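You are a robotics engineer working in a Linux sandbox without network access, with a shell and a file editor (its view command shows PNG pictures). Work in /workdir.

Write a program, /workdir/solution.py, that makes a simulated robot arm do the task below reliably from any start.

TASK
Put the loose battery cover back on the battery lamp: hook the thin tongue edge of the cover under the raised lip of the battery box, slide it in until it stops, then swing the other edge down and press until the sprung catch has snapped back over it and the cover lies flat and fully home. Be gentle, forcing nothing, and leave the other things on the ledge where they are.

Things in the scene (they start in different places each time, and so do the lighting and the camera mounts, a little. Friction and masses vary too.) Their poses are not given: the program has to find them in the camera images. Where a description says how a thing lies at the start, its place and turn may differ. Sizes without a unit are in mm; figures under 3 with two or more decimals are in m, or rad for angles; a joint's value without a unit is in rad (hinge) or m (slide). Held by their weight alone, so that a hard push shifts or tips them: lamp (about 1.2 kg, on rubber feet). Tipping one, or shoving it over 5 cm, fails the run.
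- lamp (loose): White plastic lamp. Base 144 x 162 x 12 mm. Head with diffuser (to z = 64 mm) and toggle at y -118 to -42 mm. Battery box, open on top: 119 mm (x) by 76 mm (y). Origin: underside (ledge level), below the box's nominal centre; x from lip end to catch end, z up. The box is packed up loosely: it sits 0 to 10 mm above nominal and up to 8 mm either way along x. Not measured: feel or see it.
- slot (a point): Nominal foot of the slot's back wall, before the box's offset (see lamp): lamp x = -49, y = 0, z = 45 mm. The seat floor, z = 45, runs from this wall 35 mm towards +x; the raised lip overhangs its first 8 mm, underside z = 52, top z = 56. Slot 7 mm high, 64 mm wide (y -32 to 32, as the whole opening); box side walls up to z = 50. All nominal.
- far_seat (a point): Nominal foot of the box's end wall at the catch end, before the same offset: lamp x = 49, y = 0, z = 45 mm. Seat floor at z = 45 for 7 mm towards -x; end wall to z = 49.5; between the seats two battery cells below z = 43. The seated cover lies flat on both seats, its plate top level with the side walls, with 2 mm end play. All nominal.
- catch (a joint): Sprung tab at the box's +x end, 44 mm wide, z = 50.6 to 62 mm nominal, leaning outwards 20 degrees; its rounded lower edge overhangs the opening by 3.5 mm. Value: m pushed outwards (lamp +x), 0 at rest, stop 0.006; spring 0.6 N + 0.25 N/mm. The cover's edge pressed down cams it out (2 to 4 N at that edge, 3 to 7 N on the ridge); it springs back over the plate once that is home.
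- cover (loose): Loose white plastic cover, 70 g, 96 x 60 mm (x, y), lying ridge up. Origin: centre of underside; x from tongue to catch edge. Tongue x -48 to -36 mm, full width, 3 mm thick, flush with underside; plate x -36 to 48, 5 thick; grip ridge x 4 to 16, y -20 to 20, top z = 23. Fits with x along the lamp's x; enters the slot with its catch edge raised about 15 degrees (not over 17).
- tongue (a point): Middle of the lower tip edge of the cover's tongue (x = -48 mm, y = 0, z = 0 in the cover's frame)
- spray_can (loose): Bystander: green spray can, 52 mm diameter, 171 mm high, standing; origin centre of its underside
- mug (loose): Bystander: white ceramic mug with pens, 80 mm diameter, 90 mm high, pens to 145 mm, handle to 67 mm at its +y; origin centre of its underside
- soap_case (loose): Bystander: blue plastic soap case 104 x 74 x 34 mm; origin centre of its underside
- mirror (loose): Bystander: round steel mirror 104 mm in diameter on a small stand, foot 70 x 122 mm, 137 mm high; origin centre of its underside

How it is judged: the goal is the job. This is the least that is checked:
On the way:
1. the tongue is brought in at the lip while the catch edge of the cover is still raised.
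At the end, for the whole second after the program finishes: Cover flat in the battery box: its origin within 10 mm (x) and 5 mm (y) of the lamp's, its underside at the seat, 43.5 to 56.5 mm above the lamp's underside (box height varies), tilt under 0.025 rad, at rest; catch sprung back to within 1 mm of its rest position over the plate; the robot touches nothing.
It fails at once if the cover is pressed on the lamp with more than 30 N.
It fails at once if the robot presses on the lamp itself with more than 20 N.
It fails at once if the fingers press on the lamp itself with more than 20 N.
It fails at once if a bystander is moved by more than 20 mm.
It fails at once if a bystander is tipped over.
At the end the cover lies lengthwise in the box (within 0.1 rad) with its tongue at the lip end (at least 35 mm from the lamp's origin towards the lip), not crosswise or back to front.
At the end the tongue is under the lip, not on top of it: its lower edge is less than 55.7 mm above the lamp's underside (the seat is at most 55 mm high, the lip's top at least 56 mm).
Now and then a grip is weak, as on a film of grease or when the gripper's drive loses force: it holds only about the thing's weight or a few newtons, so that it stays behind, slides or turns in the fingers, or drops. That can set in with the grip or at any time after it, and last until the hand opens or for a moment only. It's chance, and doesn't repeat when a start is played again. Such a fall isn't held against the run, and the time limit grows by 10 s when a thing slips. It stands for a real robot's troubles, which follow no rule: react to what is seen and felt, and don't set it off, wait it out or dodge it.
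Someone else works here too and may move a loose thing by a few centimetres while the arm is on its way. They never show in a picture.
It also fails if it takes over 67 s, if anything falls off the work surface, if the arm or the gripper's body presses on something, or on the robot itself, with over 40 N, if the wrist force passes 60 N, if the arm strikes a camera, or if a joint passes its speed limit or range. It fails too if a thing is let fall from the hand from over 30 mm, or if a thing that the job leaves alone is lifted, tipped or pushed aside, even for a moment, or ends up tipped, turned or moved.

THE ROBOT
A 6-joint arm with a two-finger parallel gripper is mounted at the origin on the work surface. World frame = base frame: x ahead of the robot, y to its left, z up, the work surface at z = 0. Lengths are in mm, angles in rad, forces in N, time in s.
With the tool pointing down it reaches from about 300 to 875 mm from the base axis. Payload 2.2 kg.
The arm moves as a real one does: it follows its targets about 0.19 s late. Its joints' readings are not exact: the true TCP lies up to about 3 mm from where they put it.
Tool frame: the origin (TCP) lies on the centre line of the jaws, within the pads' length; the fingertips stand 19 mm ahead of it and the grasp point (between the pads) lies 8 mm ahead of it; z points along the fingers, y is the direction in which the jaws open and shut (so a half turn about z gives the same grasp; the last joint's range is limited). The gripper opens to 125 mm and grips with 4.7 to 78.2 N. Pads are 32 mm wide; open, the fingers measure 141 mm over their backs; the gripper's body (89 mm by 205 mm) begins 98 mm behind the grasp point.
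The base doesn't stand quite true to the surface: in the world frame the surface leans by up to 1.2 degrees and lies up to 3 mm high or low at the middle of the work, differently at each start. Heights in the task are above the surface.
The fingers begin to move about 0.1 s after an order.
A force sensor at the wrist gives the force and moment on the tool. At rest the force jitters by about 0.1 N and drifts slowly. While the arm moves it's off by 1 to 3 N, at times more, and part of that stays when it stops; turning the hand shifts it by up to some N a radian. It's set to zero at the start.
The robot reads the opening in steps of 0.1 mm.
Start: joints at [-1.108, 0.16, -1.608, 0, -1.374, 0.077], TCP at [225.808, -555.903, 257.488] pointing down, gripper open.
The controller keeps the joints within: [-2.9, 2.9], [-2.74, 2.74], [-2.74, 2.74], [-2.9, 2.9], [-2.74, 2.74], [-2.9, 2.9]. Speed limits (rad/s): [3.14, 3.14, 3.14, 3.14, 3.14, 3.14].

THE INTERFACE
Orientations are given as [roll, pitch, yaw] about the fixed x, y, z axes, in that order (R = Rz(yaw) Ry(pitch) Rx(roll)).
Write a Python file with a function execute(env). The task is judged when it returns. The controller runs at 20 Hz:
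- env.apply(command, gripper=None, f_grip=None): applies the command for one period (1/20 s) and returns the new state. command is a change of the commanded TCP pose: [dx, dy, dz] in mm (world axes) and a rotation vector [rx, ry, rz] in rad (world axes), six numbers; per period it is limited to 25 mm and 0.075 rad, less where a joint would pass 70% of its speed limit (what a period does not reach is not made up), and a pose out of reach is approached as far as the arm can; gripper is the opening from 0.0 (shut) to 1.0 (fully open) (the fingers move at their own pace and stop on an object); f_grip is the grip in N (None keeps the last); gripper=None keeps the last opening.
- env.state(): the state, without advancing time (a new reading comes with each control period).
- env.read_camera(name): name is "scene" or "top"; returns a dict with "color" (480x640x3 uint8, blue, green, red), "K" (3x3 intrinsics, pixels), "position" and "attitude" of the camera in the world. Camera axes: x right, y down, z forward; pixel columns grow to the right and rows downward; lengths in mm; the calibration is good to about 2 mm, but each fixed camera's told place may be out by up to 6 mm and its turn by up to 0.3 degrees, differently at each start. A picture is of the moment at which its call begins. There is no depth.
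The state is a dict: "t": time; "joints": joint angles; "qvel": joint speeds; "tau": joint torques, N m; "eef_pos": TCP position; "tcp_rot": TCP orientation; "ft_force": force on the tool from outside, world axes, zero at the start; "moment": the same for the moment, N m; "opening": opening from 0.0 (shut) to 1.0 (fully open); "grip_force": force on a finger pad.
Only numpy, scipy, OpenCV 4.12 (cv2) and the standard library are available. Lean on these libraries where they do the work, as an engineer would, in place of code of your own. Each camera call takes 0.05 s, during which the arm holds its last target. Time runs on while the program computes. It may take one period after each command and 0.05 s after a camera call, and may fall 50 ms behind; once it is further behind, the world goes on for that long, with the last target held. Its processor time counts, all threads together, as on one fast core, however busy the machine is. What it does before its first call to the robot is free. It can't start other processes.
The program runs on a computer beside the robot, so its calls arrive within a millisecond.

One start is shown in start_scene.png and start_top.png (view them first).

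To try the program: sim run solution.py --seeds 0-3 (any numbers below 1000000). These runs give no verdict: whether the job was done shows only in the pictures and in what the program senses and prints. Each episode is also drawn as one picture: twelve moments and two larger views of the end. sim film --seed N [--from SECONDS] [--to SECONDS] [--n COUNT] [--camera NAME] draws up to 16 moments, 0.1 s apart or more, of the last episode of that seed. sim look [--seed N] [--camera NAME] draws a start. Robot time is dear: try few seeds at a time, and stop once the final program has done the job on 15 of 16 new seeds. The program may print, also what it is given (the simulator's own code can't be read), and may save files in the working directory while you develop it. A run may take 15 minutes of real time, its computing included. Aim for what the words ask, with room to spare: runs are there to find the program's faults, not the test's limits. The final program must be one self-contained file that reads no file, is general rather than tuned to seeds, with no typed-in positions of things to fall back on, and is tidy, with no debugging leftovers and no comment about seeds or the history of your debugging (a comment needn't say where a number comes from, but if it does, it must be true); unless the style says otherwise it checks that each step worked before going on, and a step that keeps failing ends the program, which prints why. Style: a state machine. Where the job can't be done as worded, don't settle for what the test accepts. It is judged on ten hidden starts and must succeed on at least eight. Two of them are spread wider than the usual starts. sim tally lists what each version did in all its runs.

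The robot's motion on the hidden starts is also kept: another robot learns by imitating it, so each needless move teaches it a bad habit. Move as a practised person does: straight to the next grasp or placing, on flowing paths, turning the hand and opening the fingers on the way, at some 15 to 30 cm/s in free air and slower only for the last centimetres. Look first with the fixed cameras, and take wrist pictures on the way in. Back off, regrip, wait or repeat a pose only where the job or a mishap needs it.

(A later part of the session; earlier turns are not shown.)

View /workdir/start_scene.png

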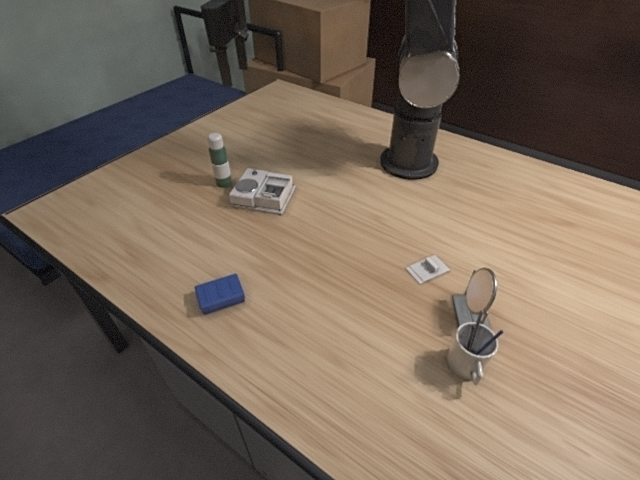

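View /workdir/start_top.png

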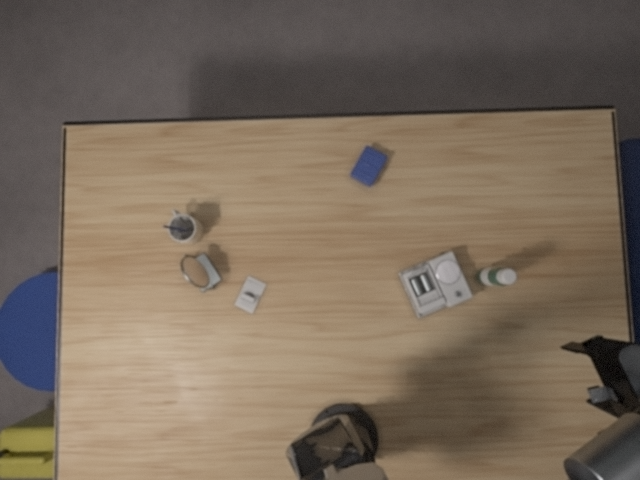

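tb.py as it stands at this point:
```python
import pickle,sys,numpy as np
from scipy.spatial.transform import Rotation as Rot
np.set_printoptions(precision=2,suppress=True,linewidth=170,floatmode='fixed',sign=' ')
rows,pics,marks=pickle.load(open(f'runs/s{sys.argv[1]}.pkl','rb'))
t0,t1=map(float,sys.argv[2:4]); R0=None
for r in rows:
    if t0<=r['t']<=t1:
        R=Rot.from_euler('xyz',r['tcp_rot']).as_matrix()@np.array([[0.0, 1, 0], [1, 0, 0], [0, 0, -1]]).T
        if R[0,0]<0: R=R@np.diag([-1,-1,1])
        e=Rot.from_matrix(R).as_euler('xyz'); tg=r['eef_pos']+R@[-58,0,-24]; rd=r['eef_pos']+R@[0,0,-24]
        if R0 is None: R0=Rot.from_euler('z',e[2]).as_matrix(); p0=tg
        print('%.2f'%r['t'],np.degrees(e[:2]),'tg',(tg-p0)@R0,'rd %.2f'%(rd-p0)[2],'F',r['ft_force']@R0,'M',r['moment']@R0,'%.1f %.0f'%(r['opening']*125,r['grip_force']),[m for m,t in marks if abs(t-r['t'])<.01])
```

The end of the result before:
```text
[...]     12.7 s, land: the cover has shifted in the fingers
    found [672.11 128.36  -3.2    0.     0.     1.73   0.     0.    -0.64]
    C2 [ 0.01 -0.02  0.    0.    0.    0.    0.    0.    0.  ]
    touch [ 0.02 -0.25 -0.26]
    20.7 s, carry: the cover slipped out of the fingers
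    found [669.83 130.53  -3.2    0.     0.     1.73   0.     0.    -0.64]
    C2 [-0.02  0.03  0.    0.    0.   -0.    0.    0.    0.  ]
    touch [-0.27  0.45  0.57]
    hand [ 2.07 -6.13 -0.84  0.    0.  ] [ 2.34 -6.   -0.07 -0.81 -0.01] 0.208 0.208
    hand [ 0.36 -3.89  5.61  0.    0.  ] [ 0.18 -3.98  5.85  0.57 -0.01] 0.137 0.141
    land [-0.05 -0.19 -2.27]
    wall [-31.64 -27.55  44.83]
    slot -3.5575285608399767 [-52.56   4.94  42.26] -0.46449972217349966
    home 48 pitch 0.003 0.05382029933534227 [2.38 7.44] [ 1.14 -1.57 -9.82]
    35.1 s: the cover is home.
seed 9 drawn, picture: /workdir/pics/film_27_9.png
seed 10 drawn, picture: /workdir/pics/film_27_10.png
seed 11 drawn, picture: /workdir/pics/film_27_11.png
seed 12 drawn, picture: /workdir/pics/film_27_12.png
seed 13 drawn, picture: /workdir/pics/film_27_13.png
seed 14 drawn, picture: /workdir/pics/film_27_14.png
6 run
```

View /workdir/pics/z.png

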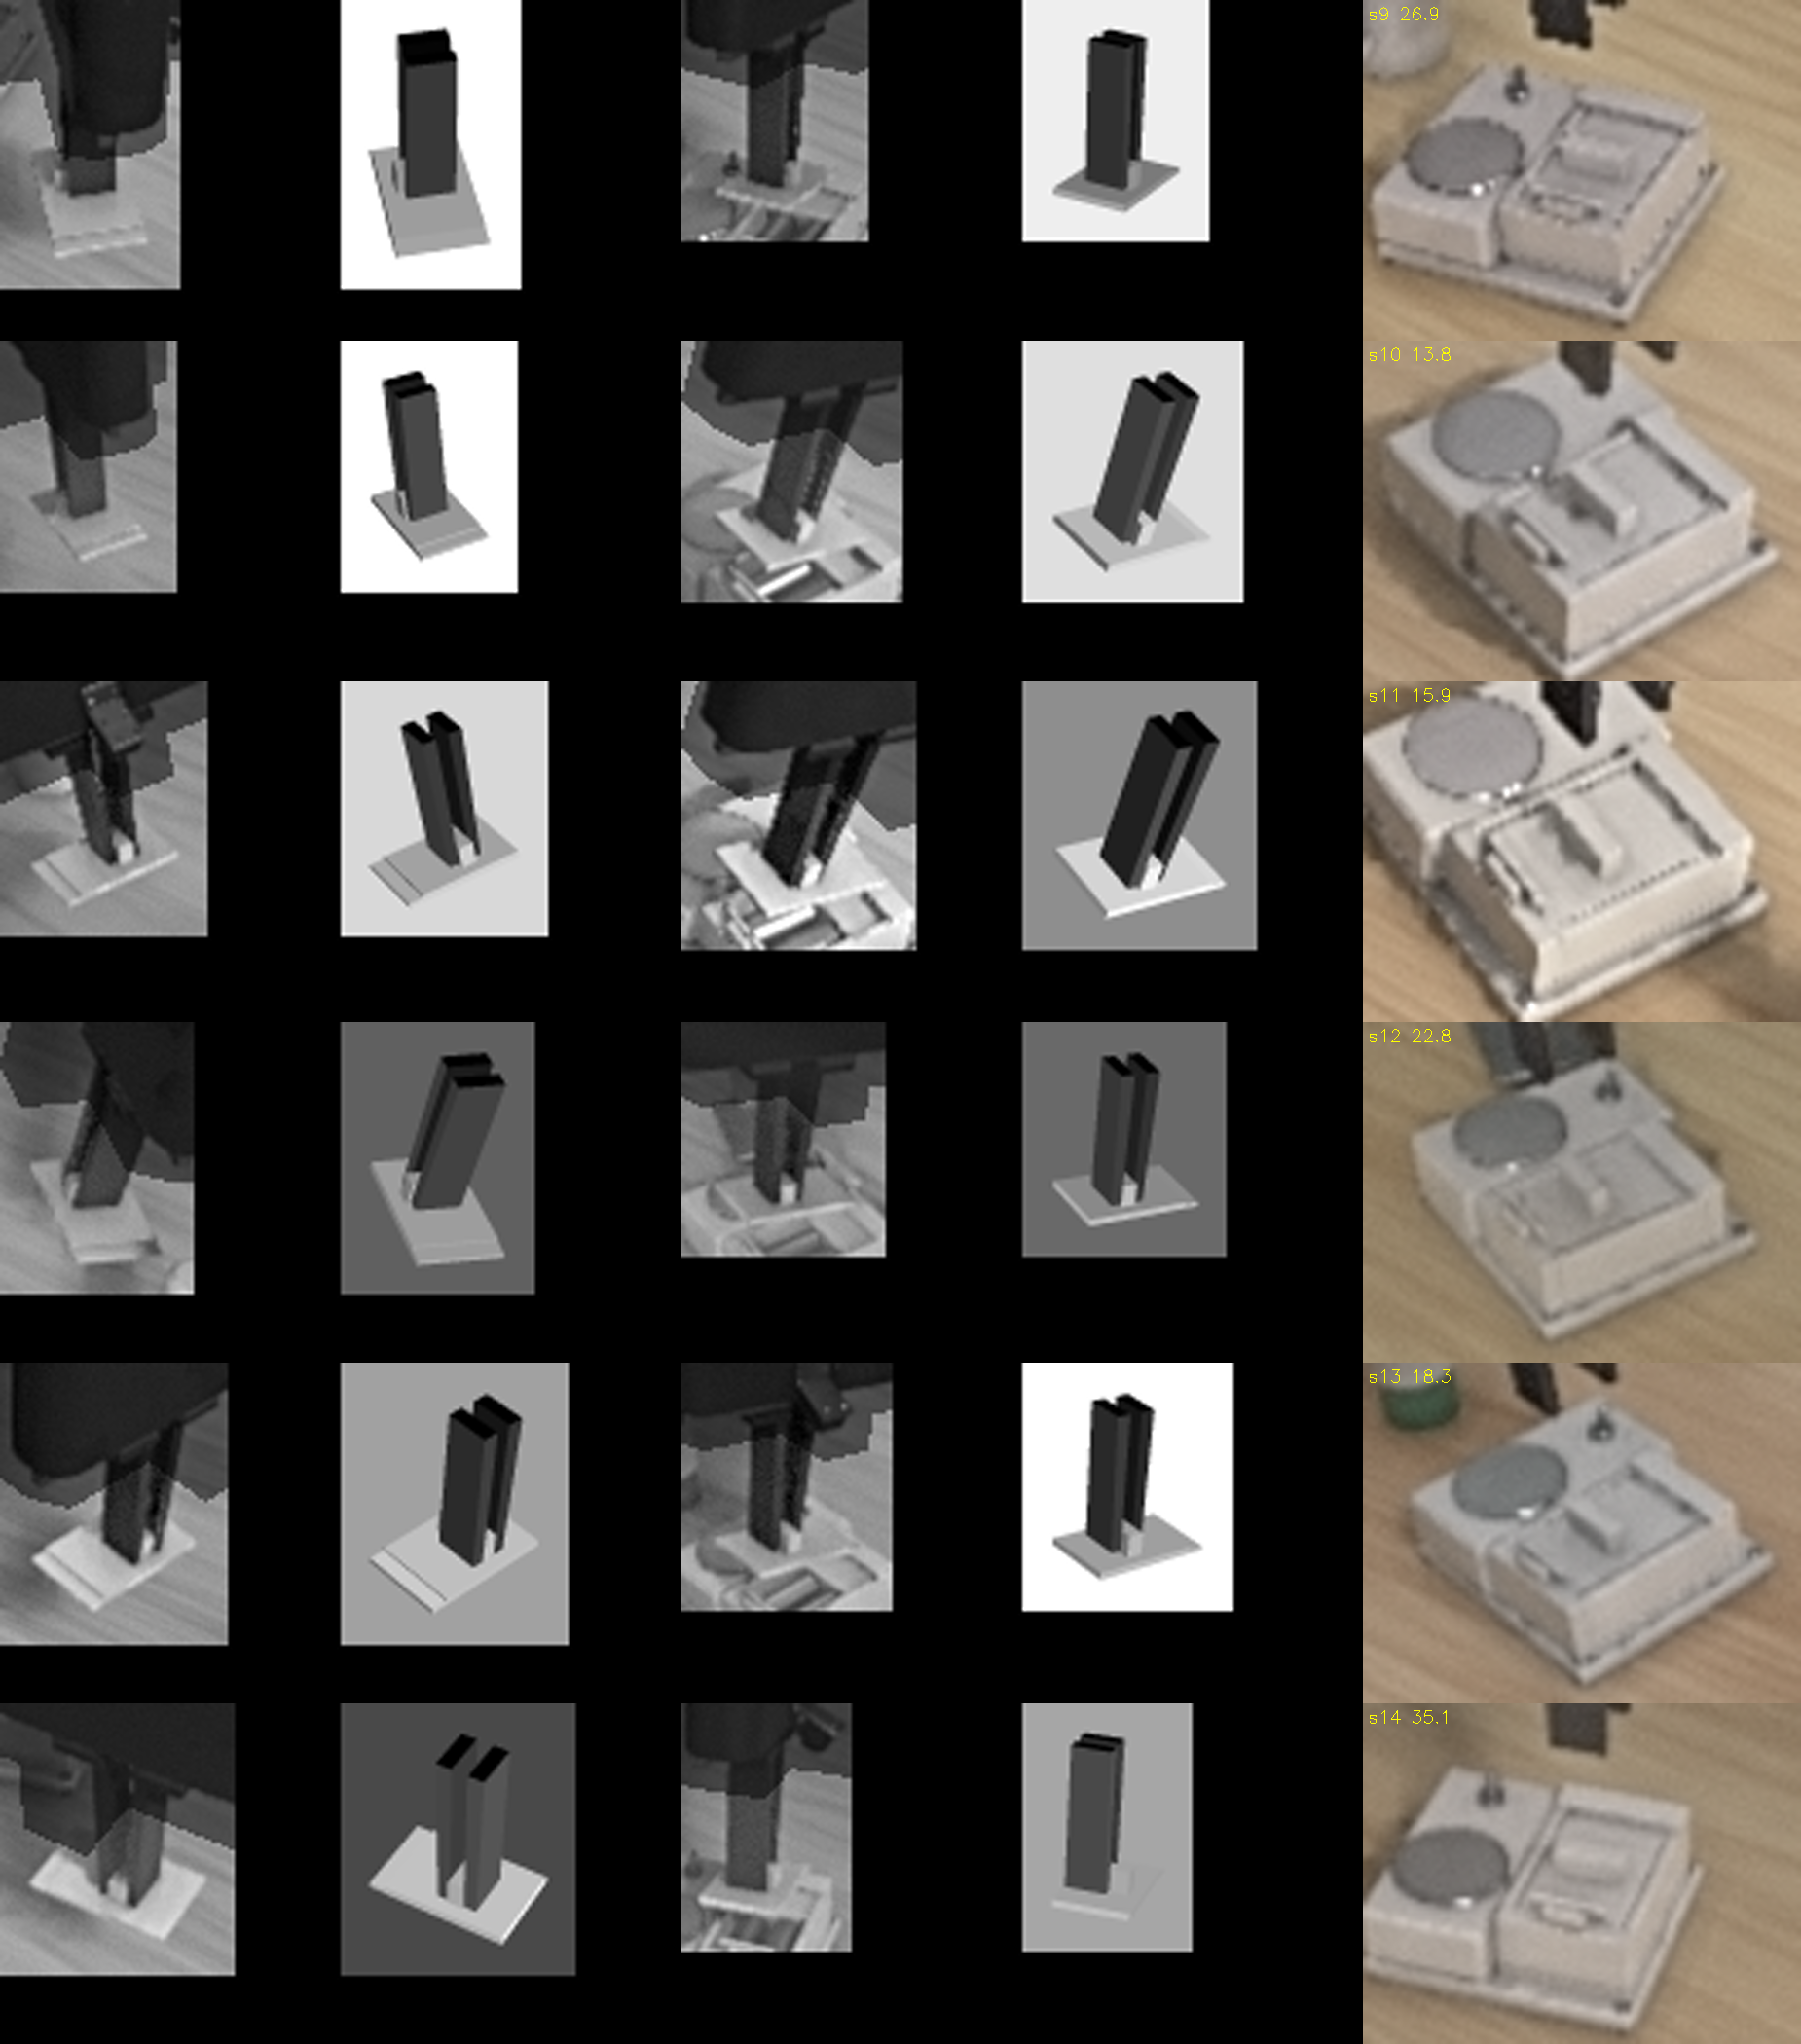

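```bash
cd /workdir; python3 tb.py 9 5.9 7.3 | cut -c1-150; python3 tb.py 14 19.6 20.9| cut -c1-150; python3 pl.py 12 13; sim tally
```

View /workdir/pics/p.png

```text
5.93 [ 0.02  0.01] tg [ 0.00  0.00  0.00] rd -0.01 F [ 0.13  0.57  0.10] M [-0.01  0.02 -0.01] 44.0 0 []
5.98 [ 0.02  0.02] tg [ 0.17 -0.01 -0.16] rd -0.18 F [-0.52  0.89  1.92] M [ 0.06  0.27  0.03] 44.0 1 []
6.03 [-0.00  0.03] tg [ 0.32 -0.06 -0.24] rd -0.27 F [-0.85  0.99  7.78] M [ 0.16  0.62 -0.00] 44.0 4 []
6.08 [-0.00  0.05] tg [ 0.35 -0.07 -0.25] rd -0.30 F [-1.78  1.27 11.37] M [ 0.25  0.89 -0.04] 44.0 6 []
6.13 [-0.00  0.06] tg [ 0.34 -0.06 -0.27] rd -0.33 F [-2.01  1.30 12.28] M [ 0.20  1.00 -0.01] 44.0 6 []
6.18 [-0.01  0.06] tg [ 0.35 -0.08 -0.25] rd -0.31 F [-2.21  0.95 11.10] M [ 0.11  0.99 -0.02] 44.0 6 []
6.23 [-0.02  0.04] tg [ 0.35 -0.06 -0.24] rd -0.28 F [-2.05  0.09  7.88] M [-0.04  0.86  0.01] 44.0 4 []
6.28 [-0.02  0.00] tg [ 0.55 -0.03 -0.23] rd -0.23 F [-1.19  0.34  5.54] M [-0.03  0.58 -0.00] 44.0 3 []
6.33 [-0.01 -0.00] tg [ 0.59  0.18 -0.26] rd -0.25 F [-1.35  0.63  4.07] M [ 0.03  0.48  0.02] 38.1 2 []
6.38 [-0.00 -0.01] tg [ 0.63  0.34 -0.32] rd -0.31 F [-0.96  0.70  2.44] M [ 0.04  0.29 -0.00] 27.0 1 []
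6.43 [-0.03 -0.11] tg [ 1.46  0.23 -0.39] rd -0.28 F [ 3.04 -0.18 -0.57] M [-0.08 -0.28 -0.02] 14.1 0 []
6.48 [-0.02 -0.10] tg [ 1.45  0.45 -0.10] rd -0.00 F [ 2.26  0.58  0.98] M [ 0.05 -0.23  0.01] 11.7 60 []
6.53 [-0.02 -0.05] tg [ 1.14  0.49 -0.10] rd -0.05 F [ 1.29  0.17  1.66] M [-0.11  0.05  0.01] 11.7 60 ['carry']
6.58 [ 0.00 -0.03] tg [ 0.96  0.67 -0.04] rd -0.00 F [ 0.93  0.67  0.10] M [-0.07 -0.02 -0.01] 11.7 60 []
6.63 [ 0.03  0.01] tg [ 0.69  0.93  0.01] rd 0.00 F [ 1.16  0.88 -0.07] M [-0.03  0.00 -0.01] 11.9 25 []
6.68 [ 0.06  0.05] tg [ 0.31  1.24  0.24] rd 0.20 F [ 0.86  0.76 -1.52] M [ 0.00 -0.03  0.00] 12.0 8 []
6.73 [ 0.12  0.12] tg [-0.40  1.69  1.14] rd 1.02 F [ 0.18  0.59 -1.87] M [-0.00  0.01  0.01] 12.0 7 []
6.78 [ 0.15  0.18] tg [-0.95  1.99  3.31] rd 3.13 F [ 0.43  0.39 -2.36] M [ 0.00  0.01  0.00] 12.0 7 []
6.83 [ 0.17  0.21] tg [-1.38  2.30  6.84] rd 6.63 F [ 0.71  0.78 -1.68] M [-0.00  0.00  0.00] 11.9 6 []
6.88 [ 0.18  0.23] tg [-1.49  2.43 11.86] rd 11.63 F [ 0.16  0.73 -2.26] M [ 0.04  0.04 -0.00] 11.9 7 []
6.93 [ 0.15  0.17] tg [-0.98  2.03 18.61] rd 18.43 F [ 0.30  0.14 -0.49] M [ 0.03  0.04 -0.00] 8.4 0 []
6.98 [ 0.07  0.06] tg [  0.17   1.32  26.77] rd 26.71 F [ 0.07  1.34  0.14] M [-0.01 -0.01  0.01] 2.9 0 ['stand_clear']
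7.03 [ 0.00 -0.06] tg [  1.24   0.71  35.81] rd 35.87 F [ 0.33  0.28 -0.95] M [-0.00 -0.03 -0.00] 1.0 0 []
7.08 [-0.08 -0.17] tg [  2.26   0.03  44.98] rd 45.15 F [-0.21 -0.33 -0.87] M [ 0.02  0.05 -0.01] 0.5 0 []
7.13 [-0.20 -0.36] tg [ 3.83 -0.96 52.57] rd 52.94 F [ 1.20 -0.05  0.95] M [-0.02 -0.05 -0.01] 6.5 0 []
7.18 [-0.24 -0.40] tg [ 4.14 -1.21 57.55] rd 57.95 F [ 0.97 -0.76  1.34] M [-0.05 -0.08 -0.01] 17.5 0 []
7.23 [-0.14 -0.24] tg [ 2.81 -0.43 60.73] rd 60.98 F [ 0.73  0.64 -0.67] M [ 0.00 -0.00 -0.00] 30.4 0 []
7.28 [-0.01 -0.05] tg [  1.17   0.59  63.80] rd 63.84 F [-0.43  0.07 -1.54] M [ 0.01  0.05 -0.01] 39.3 0 []
19.60 [-0.01  0.02] tg [ 0.00  0.00  0.00] rd -0.02 F [-0.46  0.31 -0.32] M [-0.01  0.01 -0.01] 44.0 0 []
19.65 [-0.02  0.02] tg [ 0.01 -0.03 -0.73] rd -0.75 F [ 0.09  0.15 -0.03] M [ 0.01  0.03  0.01] 44.0 0 []
19.70 [-0.01  0.01] tg [ 0.00  0.14 -0.85] rd -0.86 F [-0.28 -0.63  1.65] M [-0.20  0.00 -0.02] 44.0 1 []
19.75 [ 0.00 -0.01] tg [ 0.04  0.38 -0.98] rd -0.97 F [-0.96 -1.18  7.07] M [-0.46  0.06 -0.07] 44.0 4 []
19.80 [-0.01 -0.03] tg [ 0.05  0.37 -1.03] rd -1.00 F [-0.98 -2.39  9.86] M [-0.65 -0.03 -0.06] 44.0 5 []
19.85 [-0.02 -0.05] tg [ 0.04  0.33 -1.07] rd -1.02 F [-0.65 -2.38 10.93] M [-0.70 -0.05 -0.07] 44.0 5 []
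19.90 [-0.01 -0.05] tg [ 0.05  0.33 -1.08] rd -1.03 F [-0.79 -2.32 10.36] M [-0.68 -0.08 -0.06] 44.0 5 []
19.95 [ 0.00 -0.04] tg [ 0.02  0.33 -1.04] rd -1.00 F [-0.38 -1.83  7.80] M [-0.53 -0.09 -0.06] 44.0 4 []
20.00 [ 0.01 -0.04] tg [ 0.03  0.32 -1.01] rd -0.97 F [-0.32 -1.27  5.85] M [-0.41 -0.06 -0.05] 44.0 3 []
20.05 [ 0.07 -0.07] tg [ 0.46  0.78 -1.04] rd -0.96 F [ 0.65  0.82  3.02] M [ 0.06 -0.31 -0.01] 38.1 2 []
20.10 [ 0.06 -0.08] tg [ 0.66  0.64 -1.09] rd -1.01 F [ 1.56  0.09  3.32] M [ 0.02 -0.35 -0.01] 27.0 2 []
20.15 [ 0.08 -0.06] tg [-0.08  0.69 -1.04] rd -0.98 F [ 0.57  1.20  1.02] M [ 0.11 -0.09  0.00] 14.1 0 []
20.20 [ 0.05 -0.05] tg [-0.25  0.47 -0.95] rd -0.91 F [-0.58  0.80  1.54] M [ 0.12 -0.03  0.01] 11.7 60 []
20.25 [ 0.01 -0.06] tg [-0.00  0.20 -0.95] rd -0.90 F [ 0.23  0.67  1.55] M [ 0.13 -0.08  0.02] 11.7 60 ['carry']
20.30 [-0.01 -0.06] tg [-0.07  0.04 -0.91] rd -0.85 F [-0.16  0.86  0.37] M [ 0.10 -0.10  0.00] 11.7 60 []
20.35 [-0.04 -0.06] tg [-0.11 -0.21 -0.77] rd -0.72 F [ 0.04  0.68  0.41] M [ 0.09 -0.05  0.00] 11.9 15 []
20.40 [-0.09 -0.05] tg [-0.08 -0.68 -0.60] rd -0.55 F [-0.30  0.79 -0.71] M [ 0.06  0.02  0.00] 12.0 5 []
20.45 [-0.20 -0.06] tg [-0.01 -1.64  0.10] rd 0.15 F [-0.37  0.46 -1.73] M [ 0.00  0.01 -0.01] 12.0 4 []
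20.50 [-0.27 -0.05] tg [-0.07 -2.35  2.08] rd 2.13 F [-0.40  0.70 -1.77] M [ 0.01  0.00  0.01] 12.0 4 []
20.55 [-0.31 -0.04] tg [-0.12 -2.76  5.65] rd 5.69 F [ 0.65  1.12 -2.40] M [-0.03 -0.03 -0.02] 12.0 4 []
20.60 [-0.28 -0.02] tg [-0.22 -2.47 10.94] rd 10.96 F [ 0.33  0.71 -0.86] M [-0.02  0.03 -0.01] 11.9 4 []
20.65 [-0.19 -0.02] tg [-0.35 -1.56 17.95] rd 17.97 F [ 1.05  1.79 -0.98] M [-0.01  0.02 -0.01] 8.5 0 []
20.70 [-0.05 -0.00] tg [-0.62 -0.34 26.31] rd 26.31 F [ 1.07  0.72 -0.72] M [ 0.01  0.02 -0.01] 2.9 0 ['stand_clear']
20.75 [ 0.06  0.01] tg [-0.83  0.69 35.41] rd 35.40 F [ 0.47  0.06 -0.54] M [ 0.01  0.02 -0.02] 1.0 0 []
20.80 [ 0.20  0.02] tg [-0.92  1.78 44.66] rd 44.65 F [-0.23 -0.03 -0.32] M [-0.05  0.02 -0.01] 0.5 0 []
20.85 [ 0.42  0.03] tg [-1.06  3.51 52.49] rd 52.46 F [-0.14  1.97  1.35] M [ 0.06  0.02  0.00] 6.5 0 []
20.90 [ 0.47  0.04] tg [-1.15  3.91 57.51] rd 57.47 F [ 0.53  2.06  1.27] M [ 0.07  0.04 -0.02] 17.5 0 []
version 1, dump.py: 2 runs, on seeds 0-1; peak wrist force 0 N, highest fall 0 mm, largest shift of a thing to be left alone 0 mm
version 2, dump.py: 12 runs, on seeds 0-11; peak wrist force 1 N, highest fall 0 mm, largest shift of a thing to be left alone 0 mm
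version 3, dev.py: 1 runs, on seeds 3; peak wrist force 15 N, highest fall 0 mm, largest shift of a thing to be left alone 0 mm
version 4, dev.py: 1 runs, on seeds 3; peak wrist force 17 N, highest fall 0 mm, largest shift of a thing to be left alone 0 mm
version 5, dev.py: 5 runs, on seeds 4-8; peak wrist force 12 N, highest fall 0 mm, largest shift of a thing to be left alone 0 mm
version 6, dev.py: 6 runs, on seeds 9-14; peak wrist force 14 N, highest fall 0 mm, largest shift of a thing to be left alone 0 mm
The program as it stands hasn't run.
```

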